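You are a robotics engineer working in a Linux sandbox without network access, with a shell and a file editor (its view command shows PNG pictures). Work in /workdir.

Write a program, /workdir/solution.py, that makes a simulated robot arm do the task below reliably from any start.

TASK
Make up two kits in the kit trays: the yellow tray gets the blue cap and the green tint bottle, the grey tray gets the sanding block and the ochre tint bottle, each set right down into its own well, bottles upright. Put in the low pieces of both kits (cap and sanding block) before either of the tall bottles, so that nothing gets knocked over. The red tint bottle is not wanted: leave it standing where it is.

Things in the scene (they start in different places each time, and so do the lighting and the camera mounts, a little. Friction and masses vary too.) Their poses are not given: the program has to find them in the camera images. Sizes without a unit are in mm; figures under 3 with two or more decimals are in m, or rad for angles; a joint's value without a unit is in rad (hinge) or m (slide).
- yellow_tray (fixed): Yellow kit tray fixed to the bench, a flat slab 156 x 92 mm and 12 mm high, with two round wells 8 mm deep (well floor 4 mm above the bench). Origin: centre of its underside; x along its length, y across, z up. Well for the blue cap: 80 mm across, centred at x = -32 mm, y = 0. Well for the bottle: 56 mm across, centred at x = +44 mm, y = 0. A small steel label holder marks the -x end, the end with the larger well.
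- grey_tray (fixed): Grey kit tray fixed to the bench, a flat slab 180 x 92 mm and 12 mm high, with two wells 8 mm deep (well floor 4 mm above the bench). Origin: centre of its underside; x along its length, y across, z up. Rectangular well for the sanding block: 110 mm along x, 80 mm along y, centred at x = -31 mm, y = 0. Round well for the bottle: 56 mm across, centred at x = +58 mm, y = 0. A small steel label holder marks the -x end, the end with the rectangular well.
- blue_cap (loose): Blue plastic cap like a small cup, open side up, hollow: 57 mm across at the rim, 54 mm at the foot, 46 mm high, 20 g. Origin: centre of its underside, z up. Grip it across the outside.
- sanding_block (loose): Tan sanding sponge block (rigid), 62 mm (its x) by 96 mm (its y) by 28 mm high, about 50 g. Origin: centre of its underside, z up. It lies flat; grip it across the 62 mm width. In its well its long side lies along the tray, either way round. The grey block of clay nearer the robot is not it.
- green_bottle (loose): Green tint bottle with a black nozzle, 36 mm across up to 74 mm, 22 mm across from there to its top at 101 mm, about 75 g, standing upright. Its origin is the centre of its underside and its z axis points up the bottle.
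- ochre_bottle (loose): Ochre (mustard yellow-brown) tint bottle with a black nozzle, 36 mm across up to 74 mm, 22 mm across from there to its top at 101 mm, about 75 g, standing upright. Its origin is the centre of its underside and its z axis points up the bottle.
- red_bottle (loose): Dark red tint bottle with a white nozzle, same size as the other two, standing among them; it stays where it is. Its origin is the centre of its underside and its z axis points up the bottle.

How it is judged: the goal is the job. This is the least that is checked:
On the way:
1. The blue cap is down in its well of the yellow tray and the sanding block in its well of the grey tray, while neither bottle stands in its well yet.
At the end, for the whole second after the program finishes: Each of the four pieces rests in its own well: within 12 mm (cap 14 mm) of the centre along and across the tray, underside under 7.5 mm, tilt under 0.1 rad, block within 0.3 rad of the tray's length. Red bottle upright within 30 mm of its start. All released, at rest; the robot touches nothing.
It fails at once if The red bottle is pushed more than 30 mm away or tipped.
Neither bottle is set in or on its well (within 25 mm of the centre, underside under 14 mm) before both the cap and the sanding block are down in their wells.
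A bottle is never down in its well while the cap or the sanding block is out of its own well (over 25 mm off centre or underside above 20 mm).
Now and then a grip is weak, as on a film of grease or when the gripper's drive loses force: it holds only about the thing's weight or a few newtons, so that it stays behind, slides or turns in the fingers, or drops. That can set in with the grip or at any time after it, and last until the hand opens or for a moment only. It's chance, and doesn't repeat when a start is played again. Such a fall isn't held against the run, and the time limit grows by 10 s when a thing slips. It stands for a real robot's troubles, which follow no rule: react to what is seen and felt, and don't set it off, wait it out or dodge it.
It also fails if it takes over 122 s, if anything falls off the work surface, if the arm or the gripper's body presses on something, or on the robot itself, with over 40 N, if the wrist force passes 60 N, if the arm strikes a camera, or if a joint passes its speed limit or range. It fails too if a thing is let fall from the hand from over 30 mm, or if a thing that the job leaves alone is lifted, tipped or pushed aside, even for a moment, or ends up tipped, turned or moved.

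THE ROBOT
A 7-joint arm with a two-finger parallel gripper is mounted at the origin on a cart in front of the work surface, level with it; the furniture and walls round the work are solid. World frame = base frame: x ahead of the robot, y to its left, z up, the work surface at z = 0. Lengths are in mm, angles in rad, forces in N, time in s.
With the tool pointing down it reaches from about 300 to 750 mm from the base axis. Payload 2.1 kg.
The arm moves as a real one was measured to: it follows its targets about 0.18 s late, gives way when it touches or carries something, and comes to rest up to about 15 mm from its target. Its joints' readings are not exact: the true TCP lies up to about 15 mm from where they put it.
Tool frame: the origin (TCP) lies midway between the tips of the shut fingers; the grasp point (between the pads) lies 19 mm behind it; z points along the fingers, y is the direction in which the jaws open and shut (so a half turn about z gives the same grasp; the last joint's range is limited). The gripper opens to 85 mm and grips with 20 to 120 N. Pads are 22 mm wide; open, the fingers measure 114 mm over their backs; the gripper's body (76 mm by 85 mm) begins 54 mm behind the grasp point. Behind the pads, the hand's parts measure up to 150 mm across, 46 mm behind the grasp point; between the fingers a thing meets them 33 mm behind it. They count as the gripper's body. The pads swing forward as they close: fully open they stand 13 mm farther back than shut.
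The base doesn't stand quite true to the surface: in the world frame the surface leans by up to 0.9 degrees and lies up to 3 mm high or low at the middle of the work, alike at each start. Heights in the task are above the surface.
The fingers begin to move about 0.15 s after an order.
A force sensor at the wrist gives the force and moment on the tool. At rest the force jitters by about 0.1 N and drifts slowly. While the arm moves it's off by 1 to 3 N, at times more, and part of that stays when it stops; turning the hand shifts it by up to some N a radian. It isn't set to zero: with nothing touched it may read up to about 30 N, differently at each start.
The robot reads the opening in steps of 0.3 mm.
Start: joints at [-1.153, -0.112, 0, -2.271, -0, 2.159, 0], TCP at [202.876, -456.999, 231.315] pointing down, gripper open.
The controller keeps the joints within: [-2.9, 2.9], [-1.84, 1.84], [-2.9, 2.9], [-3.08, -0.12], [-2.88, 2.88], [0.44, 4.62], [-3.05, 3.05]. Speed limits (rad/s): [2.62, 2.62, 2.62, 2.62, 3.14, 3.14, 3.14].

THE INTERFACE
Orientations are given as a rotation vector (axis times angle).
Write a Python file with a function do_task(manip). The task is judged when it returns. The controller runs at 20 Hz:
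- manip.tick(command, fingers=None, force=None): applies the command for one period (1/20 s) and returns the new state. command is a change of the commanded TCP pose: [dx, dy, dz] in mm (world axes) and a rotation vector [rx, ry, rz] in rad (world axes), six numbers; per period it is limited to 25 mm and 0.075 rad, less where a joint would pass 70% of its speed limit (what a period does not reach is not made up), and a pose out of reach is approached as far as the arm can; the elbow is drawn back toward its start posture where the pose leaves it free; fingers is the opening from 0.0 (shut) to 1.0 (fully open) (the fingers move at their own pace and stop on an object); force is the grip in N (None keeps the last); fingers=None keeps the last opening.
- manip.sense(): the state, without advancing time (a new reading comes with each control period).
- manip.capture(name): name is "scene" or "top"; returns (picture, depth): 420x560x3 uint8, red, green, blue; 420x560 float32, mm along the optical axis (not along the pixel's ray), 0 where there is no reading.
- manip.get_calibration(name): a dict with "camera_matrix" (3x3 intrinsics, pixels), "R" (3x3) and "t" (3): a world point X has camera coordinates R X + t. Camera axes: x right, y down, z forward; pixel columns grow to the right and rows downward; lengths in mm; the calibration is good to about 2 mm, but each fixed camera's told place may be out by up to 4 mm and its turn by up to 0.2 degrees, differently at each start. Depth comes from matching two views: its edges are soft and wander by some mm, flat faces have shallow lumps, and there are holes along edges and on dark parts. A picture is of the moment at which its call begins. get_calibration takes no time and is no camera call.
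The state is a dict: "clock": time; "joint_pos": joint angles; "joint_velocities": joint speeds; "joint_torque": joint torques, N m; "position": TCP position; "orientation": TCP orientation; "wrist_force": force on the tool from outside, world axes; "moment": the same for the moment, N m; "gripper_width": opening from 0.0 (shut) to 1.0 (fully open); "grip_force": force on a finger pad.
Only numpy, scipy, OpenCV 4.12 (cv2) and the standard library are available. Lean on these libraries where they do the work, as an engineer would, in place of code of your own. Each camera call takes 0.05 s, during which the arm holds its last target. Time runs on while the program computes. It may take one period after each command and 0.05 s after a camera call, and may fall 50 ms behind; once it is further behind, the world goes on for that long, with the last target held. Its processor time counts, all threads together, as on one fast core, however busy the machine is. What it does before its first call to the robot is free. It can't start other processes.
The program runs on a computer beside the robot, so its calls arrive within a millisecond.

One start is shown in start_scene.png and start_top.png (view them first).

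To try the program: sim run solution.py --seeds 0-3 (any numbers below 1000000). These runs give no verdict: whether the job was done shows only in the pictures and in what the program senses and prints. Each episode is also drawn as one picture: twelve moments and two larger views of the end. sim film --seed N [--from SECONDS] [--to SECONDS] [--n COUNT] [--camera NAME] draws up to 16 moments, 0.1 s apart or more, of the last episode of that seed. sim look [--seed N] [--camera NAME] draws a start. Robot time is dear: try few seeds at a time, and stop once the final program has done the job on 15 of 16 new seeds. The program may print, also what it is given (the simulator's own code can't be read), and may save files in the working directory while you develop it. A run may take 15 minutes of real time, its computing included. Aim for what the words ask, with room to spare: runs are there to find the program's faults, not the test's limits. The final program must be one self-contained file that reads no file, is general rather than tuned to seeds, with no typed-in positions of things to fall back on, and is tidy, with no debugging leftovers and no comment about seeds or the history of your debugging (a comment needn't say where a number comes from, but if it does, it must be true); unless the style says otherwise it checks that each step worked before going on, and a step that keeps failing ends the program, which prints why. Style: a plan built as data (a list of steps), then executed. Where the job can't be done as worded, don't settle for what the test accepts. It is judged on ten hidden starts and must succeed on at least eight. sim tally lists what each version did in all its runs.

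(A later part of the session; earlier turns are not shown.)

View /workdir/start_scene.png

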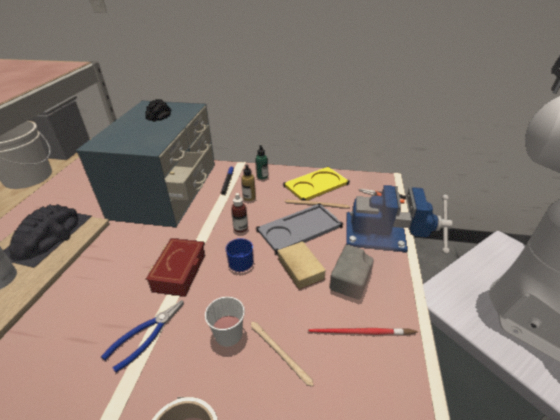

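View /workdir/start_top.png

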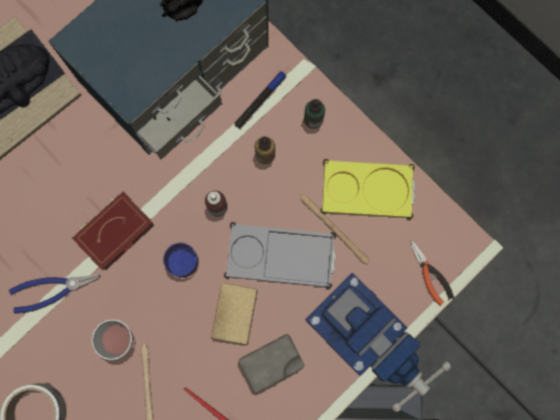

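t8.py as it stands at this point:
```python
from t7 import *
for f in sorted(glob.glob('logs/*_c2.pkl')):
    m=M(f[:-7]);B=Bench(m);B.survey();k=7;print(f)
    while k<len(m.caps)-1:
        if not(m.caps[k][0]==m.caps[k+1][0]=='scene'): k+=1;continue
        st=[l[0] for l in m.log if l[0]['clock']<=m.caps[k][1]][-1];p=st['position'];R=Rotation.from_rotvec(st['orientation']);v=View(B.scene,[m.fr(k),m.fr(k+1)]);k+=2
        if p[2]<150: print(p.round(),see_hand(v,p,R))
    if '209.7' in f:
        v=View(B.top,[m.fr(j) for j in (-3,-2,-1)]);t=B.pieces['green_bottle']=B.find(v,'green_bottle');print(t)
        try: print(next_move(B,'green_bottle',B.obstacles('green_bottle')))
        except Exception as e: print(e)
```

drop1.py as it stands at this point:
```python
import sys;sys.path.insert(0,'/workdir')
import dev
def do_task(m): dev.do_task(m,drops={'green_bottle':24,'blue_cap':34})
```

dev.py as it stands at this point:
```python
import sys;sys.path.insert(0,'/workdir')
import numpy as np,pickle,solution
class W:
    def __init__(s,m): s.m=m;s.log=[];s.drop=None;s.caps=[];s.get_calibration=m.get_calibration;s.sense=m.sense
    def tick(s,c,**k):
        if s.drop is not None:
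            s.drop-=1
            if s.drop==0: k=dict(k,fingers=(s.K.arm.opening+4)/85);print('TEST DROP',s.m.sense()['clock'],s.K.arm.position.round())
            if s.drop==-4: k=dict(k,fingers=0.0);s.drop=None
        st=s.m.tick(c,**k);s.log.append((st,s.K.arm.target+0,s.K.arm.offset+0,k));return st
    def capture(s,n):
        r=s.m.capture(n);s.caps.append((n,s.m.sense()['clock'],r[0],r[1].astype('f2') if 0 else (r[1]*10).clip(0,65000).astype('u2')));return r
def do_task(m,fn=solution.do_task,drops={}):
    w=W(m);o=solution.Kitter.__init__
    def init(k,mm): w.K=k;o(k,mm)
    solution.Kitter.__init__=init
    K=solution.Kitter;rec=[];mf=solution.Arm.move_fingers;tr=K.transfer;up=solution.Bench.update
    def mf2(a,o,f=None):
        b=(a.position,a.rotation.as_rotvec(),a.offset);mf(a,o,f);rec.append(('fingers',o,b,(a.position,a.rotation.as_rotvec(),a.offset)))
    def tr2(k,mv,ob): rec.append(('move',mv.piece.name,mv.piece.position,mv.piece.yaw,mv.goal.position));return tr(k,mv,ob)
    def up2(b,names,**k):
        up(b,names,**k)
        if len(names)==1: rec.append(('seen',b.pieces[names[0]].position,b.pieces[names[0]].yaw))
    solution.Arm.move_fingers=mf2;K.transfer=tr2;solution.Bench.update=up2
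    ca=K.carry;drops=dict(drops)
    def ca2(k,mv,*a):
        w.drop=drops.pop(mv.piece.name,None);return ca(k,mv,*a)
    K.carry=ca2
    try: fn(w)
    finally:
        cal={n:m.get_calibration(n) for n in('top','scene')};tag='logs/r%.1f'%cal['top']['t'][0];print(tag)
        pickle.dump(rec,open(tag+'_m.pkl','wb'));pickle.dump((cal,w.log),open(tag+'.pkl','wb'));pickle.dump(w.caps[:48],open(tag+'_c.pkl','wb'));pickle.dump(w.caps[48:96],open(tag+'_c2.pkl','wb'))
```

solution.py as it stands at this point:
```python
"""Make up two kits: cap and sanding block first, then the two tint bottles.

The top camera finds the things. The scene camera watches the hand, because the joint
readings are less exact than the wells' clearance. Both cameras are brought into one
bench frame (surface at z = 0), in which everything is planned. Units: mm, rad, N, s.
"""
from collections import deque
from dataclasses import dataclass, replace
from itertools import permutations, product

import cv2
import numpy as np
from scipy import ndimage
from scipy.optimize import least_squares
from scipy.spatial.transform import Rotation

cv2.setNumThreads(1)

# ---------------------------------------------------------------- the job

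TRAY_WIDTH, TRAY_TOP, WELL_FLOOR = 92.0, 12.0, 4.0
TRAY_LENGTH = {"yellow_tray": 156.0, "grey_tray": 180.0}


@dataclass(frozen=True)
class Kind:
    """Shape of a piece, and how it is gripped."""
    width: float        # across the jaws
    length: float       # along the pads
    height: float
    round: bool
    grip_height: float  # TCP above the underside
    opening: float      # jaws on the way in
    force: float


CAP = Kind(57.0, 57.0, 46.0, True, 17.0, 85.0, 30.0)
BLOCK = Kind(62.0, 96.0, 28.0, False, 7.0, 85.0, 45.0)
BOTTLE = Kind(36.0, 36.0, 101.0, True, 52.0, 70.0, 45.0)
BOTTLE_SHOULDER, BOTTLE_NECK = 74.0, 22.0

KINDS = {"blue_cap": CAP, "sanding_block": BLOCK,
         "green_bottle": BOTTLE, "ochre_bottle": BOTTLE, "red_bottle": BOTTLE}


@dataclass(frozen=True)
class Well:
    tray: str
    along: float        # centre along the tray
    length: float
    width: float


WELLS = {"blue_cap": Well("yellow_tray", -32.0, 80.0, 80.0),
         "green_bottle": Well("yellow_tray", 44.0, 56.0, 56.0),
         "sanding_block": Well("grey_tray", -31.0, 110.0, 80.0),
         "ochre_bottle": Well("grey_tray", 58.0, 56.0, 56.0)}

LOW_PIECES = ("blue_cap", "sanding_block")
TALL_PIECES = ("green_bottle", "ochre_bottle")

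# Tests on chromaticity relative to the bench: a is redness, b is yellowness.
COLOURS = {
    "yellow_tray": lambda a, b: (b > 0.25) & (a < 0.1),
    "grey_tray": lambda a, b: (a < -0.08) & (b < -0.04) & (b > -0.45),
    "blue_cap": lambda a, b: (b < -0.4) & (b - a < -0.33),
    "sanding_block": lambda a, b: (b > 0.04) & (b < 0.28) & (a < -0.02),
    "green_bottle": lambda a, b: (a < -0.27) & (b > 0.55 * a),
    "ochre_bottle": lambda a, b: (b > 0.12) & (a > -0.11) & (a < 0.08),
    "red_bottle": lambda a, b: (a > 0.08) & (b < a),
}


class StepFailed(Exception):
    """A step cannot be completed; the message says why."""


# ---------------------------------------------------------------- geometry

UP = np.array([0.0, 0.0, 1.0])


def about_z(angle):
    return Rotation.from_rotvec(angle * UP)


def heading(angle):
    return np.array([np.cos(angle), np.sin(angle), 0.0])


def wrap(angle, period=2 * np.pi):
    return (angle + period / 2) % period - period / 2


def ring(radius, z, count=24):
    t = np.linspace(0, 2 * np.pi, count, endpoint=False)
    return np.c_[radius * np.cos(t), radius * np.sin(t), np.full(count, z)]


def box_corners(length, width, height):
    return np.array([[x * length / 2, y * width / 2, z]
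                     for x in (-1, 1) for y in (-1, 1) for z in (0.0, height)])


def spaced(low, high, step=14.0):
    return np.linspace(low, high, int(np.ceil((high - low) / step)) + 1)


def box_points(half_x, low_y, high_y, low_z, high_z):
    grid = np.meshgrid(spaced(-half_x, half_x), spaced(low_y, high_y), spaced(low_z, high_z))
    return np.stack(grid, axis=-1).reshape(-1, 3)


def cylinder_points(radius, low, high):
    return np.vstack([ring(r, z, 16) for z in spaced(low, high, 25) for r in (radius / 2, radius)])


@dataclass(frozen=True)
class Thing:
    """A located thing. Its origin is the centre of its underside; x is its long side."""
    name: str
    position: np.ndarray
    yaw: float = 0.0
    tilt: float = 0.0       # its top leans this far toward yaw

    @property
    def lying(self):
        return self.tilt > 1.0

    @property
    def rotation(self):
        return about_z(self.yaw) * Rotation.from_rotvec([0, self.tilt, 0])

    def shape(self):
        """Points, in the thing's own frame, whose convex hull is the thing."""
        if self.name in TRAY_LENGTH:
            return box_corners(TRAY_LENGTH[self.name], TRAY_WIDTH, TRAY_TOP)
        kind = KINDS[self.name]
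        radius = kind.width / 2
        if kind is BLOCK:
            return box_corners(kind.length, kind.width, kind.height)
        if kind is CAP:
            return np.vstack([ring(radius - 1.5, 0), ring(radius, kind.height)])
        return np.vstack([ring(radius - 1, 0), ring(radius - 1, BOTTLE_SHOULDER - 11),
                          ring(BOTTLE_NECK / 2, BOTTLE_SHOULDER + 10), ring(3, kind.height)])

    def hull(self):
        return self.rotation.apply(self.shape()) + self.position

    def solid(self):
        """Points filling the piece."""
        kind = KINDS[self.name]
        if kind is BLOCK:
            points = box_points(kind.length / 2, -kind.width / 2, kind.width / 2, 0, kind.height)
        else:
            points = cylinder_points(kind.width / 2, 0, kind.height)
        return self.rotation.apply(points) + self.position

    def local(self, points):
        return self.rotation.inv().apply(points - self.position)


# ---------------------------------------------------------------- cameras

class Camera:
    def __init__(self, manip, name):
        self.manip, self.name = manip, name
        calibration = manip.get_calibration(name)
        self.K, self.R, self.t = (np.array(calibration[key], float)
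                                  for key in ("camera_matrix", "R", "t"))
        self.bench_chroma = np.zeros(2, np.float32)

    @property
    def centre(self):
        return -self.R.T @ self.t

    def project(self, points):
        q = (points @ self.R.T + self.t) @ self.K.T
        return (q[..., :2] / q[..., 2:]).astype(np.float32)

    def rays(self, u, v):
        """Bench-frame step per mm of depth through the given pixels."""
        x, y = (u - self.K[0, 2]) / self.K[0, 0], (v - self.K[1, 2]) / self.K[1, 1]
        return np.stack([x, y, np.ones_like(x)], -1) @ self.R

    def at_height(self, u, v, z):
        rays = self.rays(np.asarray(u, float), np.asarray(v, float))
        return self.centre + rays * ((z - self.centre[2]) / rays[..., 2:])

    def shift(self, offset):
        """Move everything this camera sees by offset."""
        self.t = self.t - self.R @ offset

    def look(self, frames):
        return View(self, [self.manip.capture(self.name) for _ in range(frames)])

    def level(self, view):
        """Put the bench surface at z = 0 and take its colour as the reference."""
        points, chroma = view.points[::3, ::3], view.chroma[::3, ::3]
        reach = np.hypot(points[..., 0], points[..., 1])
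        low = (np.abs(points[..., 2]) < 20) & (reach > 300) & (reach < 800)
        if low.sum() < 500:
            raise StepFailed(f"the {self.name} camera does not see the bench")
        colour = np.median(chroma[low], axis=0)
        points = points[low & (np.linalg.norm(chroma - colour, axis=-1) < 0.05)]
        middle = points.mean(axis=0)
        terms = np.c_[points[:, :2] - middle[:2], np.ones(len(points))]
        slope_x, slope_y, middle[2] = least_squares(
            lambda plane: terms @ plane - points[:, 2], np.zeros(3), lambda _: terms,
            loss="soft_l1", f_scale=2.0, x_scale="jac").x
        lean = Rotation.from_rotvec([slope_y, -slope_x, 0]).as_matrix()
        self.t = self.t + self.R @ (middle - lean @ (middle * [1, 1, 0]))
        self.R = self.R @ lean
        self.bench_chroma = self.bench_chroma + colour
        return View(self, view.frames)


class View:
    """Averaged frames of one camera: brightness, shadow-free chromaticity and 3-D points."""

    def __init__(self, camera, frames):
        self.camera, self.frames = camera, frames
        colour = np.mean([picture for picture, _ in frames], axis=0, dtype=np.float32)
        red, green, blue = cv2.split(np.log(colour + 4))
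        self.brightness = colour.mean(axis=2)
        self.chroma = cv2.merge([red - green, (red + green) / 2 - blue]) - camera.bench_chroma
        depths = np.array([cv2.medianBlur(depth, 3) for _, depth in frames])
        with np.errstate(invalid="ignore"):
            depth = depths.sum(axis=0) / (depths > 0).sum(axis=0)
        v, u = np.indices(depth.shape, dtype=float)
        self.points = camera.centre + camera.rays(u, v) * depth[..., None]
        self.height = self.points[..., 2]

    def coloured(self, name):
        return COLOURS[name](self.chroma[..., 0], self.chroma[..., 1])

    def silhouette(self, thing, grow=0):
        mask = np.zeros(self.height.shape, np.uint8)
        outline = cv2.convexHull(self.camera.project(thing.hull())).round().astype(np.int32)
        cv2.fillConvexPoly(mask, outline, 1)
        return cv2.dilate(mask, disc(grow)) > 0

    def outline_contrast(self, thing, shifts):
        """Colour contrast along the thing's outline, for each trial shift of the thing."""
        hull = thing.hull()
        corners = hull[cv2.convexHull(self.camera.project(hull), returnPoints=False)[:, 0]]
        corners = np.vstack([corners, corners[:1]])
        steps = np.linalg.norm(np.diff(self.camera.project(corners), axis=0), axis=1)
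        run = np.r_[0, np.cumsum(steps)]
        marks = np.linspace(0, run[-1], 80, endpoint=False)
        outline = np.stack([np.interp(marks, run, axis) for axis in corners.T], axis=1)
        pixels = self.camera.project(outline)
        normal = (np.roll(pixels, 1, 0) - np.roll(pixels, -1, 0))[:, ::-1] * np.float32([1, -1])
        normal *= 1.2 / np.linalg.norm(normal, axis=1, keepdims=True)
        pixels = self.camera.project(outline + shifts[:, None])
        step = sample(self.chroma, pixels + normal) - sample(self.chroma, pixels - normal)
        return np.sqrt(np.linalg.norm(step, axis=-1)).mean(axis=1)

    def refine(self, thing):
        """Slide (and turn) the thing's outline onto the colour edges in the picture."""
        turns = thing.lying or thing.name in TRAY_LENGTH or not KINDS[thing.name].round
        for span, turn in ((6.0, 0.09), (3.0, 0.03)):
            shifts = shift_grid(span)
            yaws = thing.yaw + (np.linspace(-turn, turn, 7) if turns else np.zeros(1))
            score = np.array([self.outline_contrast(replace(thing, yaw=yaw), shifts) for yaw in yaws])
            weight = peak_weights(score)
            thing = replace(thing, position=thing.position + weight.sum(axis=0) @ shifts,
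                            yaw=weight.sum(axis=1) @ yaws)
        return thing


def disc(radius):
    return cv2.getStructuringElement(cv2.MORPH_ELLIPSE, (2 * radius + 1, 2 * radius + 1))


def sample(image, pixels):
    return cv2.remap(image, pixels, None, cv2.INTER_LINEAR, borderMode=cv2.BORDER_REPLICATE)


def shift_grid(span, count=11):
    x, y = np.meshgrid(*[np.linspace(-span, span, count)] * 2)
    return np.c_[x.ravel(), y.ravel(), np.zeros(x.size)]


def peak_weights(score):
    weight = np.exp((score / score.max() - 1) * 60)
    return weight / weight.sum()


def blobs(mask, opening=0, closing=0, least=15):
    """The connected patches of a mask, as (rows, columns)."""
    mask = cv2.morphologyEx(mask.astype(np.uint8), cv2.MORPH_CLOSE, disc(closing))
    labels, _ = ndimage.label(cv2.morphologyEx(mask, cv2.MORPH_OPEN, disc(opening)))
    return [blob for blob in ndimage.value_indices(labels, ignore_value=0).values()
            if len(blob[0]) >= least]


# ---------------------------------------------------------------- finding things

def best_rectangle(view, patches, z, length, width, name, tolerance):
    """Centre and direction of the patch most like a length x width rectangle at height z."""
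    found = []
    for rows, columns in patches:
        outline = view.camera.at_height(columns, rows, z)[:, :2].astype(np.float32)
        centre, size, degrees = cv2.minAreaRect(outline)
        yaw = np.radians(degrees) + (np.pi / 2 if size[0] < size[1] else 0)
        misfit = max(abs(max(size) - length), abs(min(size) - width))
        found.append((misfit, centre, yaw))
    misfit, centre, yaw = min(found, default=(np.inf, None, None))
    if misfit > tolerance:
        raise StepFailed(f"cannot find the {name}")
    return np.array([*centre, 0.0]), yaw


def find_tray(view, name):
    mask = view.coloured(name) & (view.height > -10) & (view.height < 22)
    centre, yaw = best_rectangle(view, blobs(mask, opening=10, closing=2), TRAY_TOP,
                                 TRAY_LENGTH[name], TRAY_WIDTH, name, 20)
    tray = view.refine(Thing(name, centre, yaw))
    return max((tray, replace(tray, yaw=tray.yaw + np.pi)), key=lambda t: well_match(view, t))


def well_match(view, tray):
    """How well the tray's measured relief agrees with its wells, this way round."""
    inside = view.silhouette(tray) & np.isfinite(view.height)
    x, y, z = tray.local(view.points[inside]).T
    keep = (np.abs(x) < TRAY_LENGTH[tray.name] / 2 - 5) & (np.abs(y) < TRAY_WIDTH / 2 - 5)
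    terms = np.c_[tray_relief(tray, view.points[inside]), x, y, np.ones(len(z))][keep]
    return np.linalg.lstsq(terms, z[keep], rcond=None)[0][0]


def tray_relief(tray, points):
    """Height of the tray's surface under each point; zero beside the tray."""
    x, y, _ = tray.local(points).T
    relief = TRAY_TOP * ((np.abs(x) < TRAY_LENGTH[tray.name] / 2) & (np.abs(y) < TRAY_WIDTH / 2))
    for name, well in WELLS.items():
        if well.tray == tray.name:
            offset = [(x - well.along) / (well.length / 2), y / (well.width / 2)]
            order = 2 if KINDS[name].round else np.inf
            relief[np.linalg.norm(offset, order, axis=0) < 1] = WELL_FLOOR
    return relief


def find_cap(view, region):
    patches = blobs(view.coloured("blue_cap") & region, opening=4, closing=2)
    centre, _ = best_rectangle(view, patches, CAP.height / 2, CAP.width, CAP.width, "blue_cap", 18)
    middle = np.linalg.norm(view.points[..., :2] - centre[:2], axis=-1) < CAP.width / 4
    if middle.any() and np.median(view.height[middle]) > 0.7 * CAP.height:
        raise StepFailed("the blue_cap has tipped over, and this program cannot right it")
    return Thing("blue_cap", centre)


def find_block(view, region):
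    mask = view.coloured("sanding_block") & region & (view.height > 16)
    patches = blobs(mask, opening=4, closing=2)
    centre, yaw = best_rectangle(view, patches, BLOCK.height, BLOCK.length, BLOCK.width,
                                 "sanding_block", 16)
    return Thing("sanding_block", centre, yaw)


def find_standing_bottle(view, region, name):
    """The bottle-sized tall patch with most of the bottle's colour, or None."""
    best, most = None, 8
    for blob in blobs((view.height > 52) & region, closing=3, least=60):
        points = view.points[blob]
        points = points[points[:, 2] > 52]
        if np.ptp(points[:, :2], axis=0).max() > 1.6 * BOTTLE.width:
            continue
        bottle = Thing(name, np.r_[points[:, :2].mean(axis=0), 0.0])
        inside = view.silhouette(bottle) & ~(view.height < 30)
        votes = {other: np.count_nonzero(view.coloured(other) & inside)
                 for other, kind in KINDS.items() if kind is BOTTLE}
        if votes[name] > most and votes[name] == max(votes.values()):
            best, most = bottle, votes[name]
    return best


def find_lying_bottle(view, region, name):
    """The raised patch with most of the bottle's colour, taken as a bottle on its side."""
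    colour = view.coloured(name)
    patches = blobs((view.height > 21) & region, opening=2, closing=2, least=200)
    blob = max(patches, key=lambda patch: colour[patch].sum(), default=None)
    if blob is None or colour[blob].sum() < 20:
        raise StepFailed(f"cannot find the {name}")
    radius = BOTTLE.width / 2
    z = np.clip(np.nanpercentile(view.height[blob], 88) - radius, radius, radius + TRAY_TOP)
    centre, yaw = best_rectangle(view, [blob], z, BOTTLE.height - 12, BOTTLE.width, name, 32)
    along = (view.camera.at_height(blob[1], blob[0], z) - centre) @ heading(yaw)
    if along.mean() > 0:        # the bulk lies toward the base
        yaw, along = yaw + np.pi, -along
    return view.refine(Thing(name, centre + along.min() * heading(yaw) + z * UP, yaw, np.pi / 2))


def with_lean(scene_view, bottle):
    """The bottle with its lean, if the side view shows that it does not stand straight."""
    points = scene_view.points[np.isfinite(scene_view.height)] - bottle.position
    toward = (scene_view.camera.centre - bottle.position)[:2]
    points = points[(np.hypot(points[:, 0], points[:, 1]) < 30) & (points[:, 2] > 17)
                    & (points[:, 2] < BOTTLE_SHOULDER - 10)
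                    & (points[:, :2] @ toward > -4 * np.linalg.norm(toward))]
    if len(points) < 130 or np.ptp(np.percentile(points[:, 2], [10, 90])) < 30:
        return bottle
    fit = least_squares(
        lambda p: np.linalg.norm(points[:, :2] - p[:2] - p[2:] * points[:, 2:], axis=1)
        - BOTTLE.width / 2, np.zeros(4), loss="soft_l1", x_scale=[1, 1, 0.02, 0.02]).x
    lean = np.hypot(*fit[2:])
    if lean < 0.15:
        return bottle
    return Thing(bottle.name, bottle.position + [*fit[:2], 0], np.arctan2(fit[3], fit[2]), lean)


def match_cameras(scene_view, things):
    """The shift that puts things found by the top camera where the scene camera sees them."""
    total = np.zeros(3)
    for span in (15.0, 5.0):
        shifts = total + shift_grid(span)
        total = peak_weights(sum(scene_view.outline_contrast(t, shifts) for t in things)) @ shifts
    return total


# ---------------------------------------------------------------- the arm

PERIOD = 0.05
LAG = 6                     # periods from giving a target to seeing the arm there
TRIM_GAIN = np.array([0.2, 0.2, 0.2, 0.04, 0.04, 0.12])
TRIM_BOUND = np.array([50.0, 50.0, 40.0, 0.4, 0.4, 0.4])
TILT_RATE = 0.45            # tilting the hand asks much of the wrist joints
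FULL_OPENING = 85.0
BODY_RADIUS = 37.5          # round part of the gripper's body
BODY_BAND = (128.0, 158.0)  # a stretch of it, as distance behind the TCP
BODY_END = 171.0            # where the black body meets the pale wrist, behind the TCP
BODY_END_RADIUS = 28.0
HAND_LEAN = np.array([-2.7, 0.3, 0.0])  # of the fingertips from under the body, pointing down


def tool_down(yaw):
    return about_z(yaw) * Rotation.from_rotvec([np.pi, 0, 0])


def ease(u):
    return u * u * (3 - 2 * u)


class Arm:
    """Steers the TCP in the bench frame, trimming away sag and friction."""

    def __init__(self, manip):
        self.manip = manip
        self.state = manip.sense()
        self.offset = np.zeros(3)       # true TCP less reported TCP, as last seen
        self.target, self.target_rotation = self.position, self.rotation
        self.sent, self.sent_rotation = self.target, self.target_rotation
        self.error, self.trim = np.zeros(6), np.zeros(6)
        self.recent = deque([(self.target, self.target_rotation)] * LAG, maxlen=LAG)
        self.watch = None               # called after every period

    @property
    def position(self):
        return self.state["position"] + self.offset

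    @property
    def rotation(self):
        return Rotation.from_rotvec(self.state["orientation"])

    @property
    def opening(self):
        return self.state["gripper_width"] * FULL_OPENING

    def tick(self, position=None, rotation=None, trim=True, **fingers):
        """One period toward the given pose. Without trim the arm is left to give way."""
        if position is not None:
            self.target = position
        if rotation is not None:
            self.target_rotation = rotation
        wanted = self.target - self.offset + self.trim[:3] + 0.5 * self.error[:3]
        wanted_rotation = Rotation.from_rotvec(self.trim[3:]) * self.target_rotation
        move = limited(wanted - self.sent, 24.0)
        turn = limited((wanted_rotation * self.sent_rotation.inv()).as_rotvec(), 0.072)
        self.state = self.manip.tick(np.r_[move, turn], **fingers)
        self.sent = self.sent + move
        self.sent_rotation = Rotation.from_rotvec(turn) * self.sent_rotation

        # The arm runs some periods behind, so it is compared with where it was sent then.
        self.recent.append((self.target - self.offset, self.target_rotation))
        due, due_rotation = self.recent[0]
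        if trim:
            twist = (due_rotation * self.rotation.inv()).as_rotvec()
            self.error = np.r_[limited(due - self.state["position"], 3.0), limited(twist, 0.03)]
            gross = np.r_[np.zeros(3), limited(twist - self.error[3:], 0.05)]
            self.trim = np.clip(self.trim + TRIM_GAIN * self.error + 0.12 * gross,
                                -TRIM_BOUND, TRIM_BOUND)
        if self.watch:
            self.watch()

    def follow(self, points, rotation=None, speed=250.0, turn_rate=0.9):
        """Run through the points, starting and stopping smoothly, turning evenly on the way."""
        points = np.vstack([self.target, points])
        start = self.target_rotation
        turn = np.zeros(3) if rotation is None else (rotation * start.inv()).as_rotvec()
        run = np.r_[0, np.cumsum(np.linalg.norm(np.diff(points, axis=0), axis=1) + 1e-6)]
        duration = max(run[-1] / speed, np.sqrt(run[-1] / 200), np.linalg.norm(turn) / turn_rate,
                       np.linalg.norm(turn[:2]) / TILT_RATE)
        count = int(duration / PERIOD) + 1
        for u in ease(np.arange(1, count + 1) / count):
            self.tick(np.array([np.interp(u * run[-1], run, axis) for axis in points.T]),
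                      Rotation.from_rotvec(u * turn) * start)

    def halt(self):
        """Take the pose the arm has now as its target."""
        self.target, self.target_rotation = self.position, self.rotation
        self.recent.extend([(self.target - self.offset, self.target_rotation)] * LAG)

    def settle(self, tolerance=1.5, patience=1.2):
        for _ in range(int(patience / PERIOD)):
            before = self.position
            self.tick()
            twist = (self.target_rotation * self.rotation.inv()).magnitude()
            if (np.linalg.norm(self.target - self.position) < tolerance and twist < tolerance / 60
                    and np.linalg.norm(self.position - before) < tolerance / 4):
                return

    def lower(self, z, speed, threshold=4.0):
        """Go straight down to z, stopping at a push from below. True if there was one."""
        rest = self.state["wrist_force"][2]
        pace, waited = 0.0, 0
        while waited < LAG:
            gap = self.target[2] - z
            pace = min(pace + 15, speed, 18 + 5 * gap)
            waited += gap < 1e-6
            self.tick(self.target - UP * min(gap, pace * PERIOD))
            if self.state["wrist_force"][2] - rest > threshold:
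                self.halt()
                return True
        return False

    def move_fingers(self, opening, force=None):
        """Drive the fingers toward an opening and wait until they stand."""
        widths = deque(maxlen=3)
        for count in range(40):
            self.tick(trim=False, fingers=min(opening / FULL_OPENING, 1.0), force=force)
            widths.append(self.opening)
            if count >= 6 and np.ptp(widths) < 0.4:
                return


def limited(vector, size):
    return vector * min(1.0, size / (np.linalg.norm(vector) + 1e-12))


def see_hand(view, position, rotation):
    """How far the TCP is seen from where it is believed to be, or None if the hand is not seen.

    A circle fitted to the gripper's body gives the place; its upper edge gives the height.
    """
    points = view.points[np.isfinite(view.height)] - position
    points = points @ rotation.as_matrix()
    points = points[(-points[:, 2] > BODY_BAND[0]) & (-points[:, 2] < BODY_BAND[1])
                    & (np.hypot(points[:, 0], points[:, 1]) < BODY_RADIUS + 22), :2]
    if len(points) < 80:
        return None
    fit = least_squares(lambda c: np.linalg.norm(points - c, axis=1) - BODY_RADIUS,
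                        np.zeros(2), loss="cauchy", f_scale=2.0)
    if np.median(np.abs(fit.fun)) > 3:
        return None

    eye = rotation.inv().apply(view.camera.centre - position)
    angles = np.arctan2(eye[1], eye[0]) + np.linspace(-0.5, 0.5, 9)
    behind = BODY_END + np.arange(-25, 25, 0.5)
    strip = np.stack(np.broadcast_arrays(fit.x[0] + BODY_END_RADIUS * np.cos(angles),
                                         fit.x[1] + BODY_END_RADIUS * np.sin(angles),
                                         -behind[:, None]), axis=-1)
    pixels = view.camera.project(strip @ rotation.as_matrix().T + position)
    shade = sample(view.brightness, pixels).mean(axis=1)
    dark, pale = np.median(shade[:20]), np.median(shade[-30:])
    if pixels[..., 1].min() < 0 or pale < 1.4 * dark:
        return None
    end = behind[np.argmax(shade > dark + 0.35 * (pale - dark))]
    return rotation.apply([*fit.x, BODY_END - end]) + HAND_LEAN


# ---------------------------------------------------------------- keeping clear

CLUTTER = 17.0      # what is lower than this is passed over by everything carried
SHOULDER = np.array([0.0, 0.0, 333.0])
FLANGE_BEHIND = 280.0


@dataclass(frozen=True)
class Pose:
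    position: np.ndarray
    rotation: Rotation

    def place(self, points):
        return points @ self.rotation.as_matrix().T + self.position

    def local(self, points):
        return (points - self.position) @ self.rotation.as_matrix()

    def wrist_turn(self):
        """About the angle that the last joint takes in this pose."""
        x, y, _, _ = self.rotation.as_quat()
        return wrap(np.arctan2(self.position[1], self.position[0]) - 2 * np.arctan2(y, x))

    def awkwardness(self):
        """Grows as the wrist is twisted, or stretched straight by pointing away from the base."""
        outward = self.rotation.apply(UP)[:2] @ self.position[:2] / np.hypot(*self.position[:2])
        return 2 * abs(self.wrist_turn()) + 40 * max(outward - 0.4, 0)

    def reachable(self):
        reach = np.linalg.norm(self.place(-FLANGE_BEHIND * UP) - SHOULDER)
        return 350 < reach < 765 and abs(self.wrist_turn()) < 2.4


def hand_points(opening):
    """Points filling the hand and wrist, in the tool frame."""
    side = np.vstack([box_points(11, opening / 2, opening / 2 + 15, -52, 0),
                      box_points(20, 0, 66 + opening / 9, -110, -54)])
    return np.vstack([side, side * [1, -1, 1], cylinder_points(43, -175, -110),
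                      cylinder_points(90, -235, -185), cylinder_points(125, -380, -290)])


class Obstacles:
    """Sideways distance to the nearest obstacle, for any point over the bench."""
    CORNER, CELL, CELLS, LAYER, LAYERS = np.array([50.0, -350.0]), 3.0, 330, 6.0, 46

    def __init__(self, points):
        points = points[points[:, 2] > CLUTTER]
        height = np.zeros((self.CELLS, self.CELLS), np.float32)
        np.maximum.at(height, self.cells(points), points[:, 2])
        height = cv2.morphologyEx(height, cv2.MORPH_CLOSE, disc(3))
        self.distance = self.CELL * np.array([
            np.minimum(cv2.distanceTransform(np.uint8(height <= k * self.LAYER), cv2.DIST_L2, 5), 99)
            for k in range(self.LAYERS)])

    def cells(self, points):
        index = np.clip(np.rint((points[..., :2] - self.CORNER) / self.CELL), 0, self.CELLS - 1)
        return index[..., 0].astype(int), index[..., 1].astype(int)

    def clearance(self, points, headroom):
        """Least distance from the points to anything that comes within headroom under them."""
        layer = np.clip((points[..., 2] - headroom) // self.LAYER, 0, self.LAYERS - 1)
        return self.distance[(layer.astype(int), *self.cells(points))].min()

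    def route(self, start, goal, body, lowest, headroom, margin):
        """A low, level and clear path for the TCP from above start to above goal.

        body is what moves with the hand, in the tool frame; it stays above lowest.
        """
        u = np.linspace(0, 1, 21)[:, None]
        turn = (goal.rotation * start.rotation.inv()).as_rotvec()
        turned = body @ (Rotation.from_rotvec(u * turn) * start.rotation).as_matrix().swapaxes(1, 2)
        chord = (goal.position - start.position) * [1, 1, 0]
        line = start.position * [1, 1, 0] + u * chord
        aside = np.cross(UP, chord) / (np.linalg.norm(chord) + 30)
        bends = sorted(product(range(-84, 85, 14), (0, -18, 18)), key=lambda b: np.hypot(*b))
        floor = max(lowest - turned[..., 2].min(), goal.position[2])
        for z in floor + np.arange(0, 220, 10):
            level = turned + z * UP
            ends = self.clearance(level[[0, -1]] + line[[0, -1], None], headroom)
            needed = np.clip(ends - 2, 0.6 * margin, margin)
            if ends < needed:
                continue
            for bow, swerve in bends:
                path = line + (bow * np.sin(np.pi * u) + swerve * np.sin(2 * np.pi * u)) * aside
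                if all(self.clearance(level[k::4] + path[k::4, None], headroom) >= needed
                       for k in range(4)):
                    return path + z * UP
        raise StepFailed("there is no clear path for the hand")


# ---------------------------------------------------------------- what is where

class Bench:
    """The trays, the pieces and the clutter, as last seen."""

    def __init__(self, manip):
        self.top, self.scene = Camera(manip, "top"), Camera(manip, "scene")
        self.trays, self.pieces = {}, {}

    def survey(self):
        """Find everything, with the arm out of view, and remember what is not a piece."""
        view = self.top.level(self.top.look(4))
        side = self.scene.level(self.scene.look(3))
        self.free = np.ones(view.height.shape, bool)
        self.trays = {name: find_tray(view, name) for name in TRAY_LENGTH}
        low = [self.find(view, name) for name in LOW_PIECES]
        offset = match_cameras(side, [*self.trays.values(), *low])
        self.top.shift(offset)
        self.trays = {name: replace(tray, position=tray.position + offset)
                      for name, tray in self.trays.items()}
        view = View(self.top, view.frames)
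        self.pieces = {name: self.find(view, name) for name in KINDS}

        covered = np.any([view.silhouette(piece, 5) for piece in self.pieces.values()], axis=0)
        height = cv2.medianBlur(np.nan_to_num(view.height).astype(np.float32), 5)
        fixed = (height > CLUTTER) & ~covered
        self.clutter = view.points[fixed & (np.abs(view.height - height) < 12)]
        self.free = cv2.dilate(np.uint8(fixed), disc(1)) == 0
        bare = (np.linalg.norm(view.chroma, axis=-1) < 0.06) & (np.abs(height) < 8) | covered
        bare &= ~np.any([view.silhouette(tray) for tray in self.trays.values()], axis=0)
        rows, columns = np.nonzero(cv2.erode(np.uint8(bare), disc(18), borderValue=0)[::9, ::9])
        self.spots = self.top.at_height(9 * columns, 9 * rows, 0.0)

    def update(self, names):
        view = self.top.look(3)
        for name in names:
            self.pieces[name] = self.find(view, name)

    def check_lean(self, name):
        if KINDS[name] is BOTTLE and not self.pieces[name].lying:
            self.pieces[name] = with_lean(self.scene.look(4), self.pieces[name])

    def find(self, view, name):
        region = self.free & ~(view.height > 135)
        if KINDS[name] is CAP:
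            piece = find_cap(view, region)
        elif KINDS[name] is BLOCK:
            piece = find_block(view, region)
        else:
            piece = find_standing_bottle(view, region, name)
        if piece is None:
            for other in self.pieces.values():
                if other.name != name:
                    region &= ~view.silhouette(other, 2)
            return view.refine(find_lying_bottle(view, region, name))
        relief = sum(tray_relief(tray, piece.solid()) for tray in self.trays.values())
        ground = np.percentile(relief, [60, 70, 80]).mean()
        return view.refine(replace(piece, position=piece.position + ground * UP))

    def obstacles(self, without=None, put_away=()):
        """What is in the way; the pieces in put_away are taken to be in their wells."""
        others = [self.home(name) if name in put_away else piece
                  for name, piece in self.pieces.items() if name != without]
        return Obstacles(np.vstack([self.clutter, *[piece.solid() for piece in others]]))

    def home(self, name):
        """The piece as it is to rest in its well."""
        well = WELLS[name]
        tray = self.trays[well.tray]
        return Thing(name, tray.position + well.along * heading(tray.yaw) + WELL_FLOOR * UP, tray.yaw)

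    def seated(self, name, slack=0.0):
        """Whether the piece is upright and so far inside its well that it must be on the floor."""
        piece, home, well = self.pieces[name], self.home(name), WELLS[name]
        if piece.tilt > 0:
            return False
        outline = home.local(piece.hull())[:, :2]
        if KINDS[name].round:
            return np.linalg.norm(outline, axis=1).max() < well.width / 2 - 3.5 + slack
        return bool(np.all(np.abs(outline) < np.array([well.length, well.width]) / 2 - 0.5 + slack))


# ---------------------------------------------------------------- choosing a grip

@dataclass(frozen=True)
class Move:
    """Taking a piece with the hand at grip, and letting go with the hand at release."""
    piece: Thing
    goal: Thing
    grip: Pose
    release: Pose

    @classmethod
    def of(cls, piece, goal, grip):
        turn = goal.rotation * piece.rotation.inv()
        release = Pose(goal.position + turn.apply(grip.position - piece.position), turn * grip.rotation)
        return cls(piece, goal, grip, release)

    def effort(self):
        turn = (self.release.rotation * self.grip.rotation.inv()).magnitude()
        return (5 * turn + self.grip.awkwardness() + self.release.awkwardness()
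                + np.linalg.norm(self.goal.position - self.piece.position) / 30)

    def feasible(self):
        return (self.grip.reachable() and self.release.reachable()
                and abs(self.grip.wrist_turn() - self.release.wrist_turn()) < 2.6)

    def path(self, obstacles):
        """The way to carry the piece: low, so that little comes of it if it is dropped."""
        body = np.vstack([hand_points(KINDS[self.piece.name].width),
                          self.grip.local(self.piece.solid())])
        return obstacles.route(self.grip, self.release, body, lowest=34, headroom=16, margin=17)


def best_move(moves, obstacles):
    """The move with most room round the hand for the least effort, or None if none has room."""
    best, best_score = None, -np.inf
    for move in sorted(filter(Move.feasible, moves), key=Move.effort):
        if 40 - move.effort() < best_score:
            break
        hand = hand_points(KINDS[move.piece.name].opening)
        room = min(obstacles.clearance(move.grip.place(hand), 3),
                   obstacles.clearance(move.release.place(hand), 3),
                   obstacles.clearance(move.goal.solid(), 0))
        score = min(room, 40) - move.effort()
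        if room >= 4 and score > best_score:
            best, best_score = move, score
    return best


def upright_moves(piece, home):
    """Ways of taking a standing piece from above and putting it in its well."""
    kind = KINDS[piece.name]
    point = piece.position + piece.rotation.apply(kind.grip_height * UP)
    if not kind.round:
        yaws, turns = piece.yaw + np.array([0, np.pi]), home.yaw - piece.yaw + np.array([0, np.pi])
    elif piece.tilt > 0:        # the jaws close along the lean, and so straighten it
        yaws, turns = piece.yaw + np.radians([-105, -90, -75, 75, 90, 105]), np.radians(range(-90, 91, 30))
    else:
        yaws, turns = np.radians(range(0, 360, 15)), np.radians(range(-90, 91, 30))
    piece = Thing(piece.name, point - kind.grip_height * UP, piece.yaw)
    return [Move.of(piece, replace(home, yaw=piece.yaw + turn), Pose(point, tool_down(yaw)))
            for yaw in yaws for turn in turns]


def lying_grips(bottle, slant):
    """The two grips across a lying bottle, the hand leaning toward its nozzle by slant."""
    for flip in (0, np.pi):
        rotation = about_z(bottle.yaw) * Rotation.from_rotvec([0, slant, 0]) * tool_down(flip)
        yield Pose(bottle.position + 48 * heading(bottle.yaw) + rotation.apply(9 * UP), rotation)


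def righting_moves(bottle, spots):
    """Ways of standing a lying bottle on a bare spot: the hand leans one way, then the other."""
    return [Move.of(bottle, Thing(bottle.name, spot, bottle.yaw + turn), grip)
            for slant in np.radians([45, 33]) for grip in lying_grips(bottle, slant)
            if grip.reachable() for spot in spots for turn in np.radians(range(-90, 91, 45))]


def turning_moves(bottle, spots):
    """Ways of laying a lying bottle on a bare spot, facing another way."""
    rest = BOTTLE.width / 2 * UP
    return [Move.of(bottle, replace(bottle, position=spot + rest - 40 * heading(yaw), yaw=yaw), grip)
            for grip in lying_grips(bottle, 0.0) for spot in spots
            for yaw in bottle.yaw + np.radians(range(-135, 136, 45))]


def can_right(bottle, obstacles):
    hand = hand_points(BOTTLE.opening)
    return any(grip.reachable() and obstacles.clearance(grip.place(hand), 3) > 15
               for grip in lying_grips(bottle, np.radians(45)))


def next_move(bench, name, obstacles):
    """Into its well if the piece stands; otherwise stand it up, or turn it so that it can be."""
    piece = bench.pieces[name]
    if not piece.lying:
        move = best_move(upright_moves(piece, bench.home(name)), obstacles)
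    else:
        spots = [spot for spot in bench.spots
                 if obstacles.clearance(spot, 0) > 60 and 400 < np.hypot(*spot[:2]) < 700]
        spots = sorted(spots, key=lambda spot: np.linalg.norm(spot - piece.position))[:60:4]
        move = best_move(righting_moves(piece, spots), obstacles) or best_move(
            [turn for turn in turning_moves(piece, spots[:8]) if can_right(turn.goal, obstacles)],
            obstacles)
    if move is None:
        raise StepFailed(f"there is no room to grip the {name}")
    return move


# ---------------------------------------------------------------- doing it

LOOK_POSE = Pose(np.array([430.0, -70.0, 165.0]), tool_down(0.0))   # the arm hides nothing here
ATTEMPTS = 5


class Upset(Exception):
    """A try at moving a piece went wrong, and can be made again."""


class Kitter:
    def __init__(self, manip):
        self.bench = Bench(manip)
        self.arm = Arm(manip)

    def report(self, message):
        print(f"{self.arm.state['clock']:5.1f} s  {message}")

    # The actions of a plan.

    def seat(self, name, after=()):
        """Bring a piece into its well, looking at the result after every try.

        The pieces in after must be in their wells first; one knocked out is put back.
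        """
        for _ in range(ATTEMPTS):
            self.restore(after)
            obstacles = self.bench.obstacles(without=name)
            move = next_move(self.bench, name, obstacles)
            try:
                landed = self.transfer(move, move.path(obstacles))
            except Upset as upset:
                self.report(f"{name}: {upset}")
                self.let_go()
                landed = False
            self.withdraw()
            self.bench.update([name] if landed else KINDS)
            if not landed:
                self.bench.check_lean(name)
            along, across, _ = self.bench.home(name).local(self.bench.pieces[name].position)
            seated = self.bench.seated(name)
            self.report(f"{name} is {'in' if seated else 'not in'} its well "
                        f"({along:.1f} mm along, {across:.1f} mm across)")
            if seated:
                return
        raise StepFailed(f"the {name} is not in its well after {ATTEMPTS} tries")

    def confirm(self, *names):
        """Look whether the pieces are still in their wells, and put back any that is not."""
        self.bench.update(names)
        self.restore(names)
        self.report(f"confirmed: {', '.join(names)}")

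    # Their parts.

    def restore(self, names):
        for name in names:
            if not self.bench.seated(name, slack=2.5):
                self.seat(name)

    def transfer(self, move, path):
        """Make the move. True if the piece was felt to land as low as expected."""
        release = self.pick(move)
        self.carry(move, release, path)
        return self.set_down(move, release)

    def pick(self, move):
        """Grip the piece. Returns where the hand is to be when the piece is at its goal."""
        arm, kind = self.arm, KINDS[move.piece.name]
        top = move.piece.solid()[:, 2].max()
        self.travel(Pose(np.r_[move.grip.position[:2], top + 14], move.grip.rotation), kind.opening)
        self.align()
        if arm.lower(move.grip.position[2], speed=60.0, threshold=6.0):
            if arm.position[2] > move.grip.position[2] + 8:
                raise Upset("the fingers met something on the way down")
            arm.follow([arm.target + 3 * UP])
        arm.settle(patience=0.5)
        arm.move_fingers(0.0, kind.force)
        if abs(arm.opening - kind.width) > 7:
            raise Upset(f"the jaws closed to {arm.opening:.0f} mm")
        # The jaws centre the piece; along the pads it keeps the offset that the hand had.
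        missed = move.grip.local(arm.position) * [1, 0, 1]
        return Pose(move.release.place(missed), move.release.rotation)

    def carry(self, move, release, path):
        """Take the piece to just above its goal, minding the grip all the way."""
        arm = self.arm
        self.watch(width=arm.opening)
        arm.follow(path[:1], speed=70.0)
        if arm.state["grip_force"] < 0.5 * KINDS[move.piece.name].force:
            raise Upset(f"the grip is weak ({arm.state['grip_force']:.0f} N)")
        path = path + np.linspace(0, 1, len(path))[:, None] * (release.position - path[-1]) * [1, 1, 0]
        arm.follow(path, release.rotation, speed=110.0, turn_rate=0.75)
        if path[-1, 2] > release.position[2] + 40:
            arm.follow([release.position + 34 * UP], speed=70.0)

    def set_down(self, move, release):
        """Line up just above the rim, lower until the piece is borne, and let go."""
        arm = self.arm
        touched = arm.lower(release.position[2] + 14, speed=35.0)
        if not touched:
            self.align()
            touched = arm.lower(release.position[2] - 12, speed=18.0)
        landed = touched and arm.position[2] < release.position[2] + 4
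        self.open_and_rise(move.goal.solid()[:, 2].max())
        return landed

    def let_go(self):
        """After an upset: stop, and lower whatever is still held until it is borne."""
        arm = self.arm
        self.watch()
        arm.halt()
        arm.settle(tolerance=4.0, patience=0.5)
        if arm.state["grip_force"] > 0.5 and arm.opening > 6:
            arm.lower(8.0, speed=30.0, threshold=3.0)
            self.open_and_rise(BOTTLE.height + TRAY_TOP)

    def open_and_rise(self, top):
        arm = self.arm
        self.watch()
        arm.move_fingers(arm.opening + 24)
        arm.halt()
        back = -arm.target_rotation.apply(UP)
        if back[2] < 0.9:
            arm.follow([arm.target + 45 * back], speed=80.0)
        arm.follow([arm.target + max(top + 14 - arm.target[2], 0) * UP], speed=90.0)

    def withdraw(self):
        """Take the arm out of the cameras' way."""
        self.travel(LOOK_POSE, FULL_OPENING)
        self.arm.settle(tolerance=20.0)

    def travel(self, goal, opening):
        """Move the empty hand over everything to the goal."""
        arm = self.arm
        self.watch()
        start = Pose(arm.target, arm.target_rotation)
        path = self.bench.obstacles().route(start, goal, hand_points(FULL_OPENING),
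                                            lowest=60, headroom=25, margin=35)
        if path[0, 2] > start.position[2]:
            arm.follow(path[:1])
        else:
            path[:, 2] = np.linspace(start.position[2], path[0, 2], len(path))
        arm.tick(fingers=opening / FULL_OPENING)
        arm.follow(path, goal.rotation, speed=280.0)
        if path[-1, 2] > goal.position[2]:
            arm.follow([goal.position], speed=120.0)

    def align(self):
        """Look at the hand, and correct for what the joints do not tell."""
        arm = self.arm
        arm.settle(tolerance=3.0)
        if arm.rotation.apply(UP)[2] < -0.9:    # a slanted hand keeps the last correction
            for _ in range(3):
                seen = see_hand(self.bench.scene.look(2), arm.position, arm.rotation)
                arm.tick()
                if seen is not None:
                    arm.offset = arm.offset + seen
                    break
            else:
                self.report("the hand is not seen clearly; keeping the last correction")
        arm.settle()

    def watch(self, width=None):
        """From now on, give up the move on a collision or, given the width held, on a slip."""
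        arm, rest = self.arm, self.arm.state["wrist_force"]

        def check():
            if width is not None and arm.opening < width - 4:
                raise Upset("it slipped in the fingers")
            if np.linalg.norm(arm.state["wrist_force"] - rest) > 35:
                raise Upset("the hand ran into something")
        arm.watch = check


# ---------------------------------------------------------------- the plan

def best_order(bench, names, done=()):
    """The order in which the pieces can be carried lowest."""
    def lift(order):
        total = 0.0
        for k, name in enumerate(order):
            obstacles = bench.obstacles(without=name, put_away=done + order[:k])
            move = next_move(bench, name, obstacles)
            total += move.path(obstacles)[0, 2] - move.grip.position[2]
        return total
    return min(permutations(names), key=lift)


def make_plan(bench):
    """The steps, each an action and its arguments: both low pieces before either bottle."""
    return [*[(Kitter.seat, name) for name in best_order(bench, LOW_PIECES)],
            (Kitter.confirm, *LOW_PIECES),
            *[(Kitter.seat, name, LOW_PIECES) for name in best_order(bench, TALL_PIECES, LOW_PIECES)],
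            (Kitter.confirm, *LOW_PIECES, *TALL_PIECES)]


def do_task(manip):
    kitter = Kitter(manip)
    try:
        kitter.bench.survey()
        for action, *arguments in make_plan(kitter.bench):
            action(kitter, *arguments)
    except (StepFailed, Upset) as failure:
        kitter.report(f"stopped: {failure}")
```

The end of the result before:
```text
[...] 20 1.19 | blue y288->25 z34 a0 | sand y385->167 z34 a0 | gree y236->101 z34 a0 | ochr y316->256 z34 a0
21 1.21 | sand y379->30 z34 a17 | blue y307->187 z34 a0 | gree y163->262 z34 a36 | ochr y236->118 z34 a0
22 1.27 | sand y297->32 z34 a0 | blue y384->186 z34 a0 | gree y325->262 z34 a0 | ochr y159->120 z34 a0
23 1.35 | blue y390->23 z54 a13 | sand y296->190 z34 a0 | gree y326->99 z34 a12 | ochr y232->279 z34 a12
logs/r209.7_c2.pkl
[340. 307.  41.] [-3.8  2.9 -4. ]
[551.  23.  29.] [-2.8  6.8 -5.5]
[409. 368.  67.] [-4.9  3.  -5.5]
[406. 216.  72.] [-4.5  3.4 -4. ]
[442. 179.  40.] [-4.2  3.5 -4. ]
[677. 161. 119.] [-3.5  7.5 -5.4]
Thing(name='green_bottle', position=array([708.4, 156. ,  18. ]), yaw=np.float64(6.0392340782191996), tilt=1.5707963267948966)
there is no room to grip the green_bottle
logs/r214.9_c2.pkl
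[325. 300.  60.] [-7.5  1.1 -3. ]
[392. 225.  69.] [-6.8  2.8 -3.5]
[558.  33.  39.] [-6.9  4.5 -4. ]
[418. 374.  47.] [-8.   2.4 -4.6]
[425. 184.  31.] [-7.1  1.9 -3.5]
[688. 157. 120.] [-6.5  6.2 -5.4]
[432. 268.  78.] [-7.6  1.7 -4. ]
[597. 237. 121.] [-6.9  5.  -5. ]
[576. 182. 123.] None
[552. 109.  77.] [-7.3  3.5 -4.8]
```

```bash
cd /workdir; python3 - <<'E'
exec(open('ed.py').read())
rep('''def lying_grips(bottle, slant):''','''def lying_grips(bottle, slant, from_base=48.0):''')
rep("        yield Pose(bottle.position + 48 * heading(bottle.yaw) + rotation.apply(9 * UP), rotation)","        point = bottle.position + from_base * heading(bottle.yaw)\n        yield Pose(point + rotation.apply(9 * UP), rotation)")
rep("lying_grips(bottle, 0.0) for","lying_grips(bottle, 0.0, 28.0) for")
save()
s=open('dev.py').read()
s=s.replace("if s.drop==-4:","if s.drop==-s.dl:").replace("w.drop=drops.pop(mv.piece.name,None);","w.drop,w.dl=drops.pop(mv.piece.name,(None,4));")
open('dev.py','w').write(s)
E
python3 t8.py | grep -A3 Thing | cut -c1-300
cat > drop1.py <<'E'
import sys;sys.path.insert(0,'/workdir')
import dev
def do_task(m): dev.do_task(m,drops={'ochre_bottle':(18,4),'sanding_block':(45,4)})
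E
cat > drop2.py <<'E'
import sys;sys.path.insert(0,'/workdir')
import dev
def do_task(m): dev.do_task(m,drops={'green_bottle':(20,1),'ochre_bottle':(25,2),'blue_cap':(25,1)})
E
sim run drop1.py --seeds 8-9;sim run drop2.py --seeds 10-11
```

```text
Thing(name='green_bottle', position=array([708.4, 156. ,  18. ]), yaw=np.float64(6.0392340782191996), tilt=1.5707963267948966)
Move(piece=Thing(name='green_bottle', position=array([708.4, 156. ,  18. ]), yaw=np.float64(6.0392340782191996), tilt=1.5707963267948966), goal=Thing(name='green_bottle', position=array([629.4, 181.5,  18. ]), yaw=np.float64(5.253835914821751), tilt=1.5707963267948966), grip=Pose(position=array([735
                            [-0.2, -1. , -0. ],
                            [ 0. ,  0. , -1. ]]))), release=Pose(position=array([643.9, 157.5,   9. ]), rotation=Rotation.from_matrix(array([[ 0.5, -0.9, -0. ],
                            [-0.9, -0.5, -0. ],
seed 8: ran (100.86 s, 2.81 s of it while the program computed)
  peaks (forces smoothed over 0.04 s; joint_speed as a share of its limit): {'wrist_N': 7.51, 'joint_speed': 0.44}
  printed:
     10.8 s  sanding_block: the grip is weak (7 N)
    TEST DROP 12.0083 [419. 386.  44.]
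     16.7 s  sanding_block is not in its well (350.1 mm along, 105.8 mm across)
     22.7 s  sanding_block: the grip is weak (16 N)
     29.4 s  sanding_block is not in its well (352.0 mm along, 100.8 mm across)
     46.2 s  sanding_block is in its well (-2.6 mm along, -0.6 mm across)
     59.7 s  blue_cap is in its well (-0.1 mm along, -4.1 mm across)
     59.7 s  confirmed: blue_cap, sanding_block
     74.9 s  green_bottle is in its well (3.4 mm along, -1.9 mm across)
    TEST DROP 81.1333 [519. 317.  85.]
     81.6 s  ochre_bottle: it slipped in the fingers
     85.3 s  ochre_bottle is not in its well (157.5 mm along, 12.6 mm across)
     99.1 s  ochre_bottle is in its well (-1.8 mm along, -2.0 mm across)
     99.1 s  confirmed: blue_cap, sanding_block, green_bottle, ochre_bottle
    logs/r234.4
seed 9: ran (83.36 s, 2.61 s of it while the program computed)
  peaks (forces smoothed over 0.04 s; joint_speed as a share of its limit): {'wrist_N': 6.95, 'joint_speed': 0.53}
  printed:
     19.2 s  blue_cap is in its well (2.5 mm along, -3.2 mm across)
    TEST DROP 27.375 [412. 218.  41.]
     27.8 s  sanding_block: it slipped in the fingers
     30.4 s  sanding_block is not in its well (18.5 mm along, 1.0 mm across)
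     43.5 s  sanding_block is in its well (2.1 mm along, 0.8 mm across)
     43.5 s  confirmed: blue_cap, sanding_block
     57.4 s  green_bottle is in its well (1.5 mm along, 0.7 mm across)
    TEST DROP 63.8417 [676. 163.  99.]
     64.3 s  ochre_bottle: it slipped in the fingers
     66.9 s  ochre_bottle is not in its well (-129.8 mm along, -233.2 mm across)
     81.6 s  ochre_bottle is in its well (-1.8 mm along, -4.2 mm across)
     81.6 s  confirmed: blue_cap, sanding_block, green_bottle, ochre_bottle
    logs/r239.6
seed 8 drawn, picture: /workdir/pics/film_41_8.png
seed 9 drawn, picture: /workdir/pics/film_41_9.png
2 run
seed 10: ran (121.72 s, 3.17 s of it while the program computed)
  peaks (forces smoothed over 0.04 s; joint_speed as a share of its limit): {'wrist_N': 29.6, 'joint_speed': 0.68}
  printed:
     21.6 s  sanding_block is in its well (-4.0 mm along, 1.3 mm across)
    TEST DROP 28.6583 [354. 277.  49.]
     36.1 s  blue_cap is not in its well (-5.8 mm along, -6.4 mm across)
     48.1 s  blue_cap is in its well (-1.5 mm along, -2.5 mm across)
     48.1 s  confirmed: blue_cap, sanding_block
    TEST DROP 55.0333 [666. 155.  83.]
     63.0 s  green_bottle is in its well (3.9 mm along, -1.0 mm across)
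    TEST DROP 70.7167 [578. 199.  83.]
     71.1 s  ochre_bottle: it slipped in the fingers
     74.6 s  ochre_bottle is not in its well (71.0 mm along, -4.7 mm across)
     88.2 s  ochre_bottle is not in its well (77.6 mm along, -56.2 mm across)
    106.4 s  ochre_bottle is not in its well (76.4 mm along, -21.0 mm across)
    120.0 s  ochre_bottle is in its well (2.0 mm along, -2.9 mm across)
    120.0 s  confirmed: blue_cap, sanding_block, green_bottle, ochre_bottle
    logs/r222.8
seed 11: ran (93.88 s, 2.93 s of it while the program computed)
  peaks (forces smoothed over 0.04 s; joint_speed as a share of its limit): {'wrist_N': 24.88, 'joint_speed': 0.45}
  printed:
     19.1 s  sanding_block is in its well (0.5 mm along, 2.4 mm across)
    TEST DROP 26.3917 [415. 351.  46.]
     33.7 s  blue_cap is in its well (0.0 mm along, 0.3 mm across)
     33.7 s  confirmed: blue_cap, sanding_block
    TEST DROP 40.5167 [501. 309.  83.]
     48.0 s  green_bottle is in its well (-1.3 mm along, 0.4 mm across)
    TEST DROP 55.55 [574. 197.  83.]
     55.9 s  ochre_bottle: it slipped in the fingers
     59.4 s  ochre_bottle is not in its well (71.9 mm along, 0.6 mm across)
     77.8 s  ochre_bottle is not in its well (90.8 mm along, -8.1 mm across)
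     92.1 s  ochre_bottle is in its well (1.9 mm along, -2.3 mm across)
     92.1 s  confirmed: blue_cap, sanding_block, green_bottle, ochre_bottle
    logs/r227.3
seed 10 drawn, picture: /workdir/pics/film_43_10.png
seed 11 drawn, picture: /workdir/pics/film_43_11.png
2 run
```

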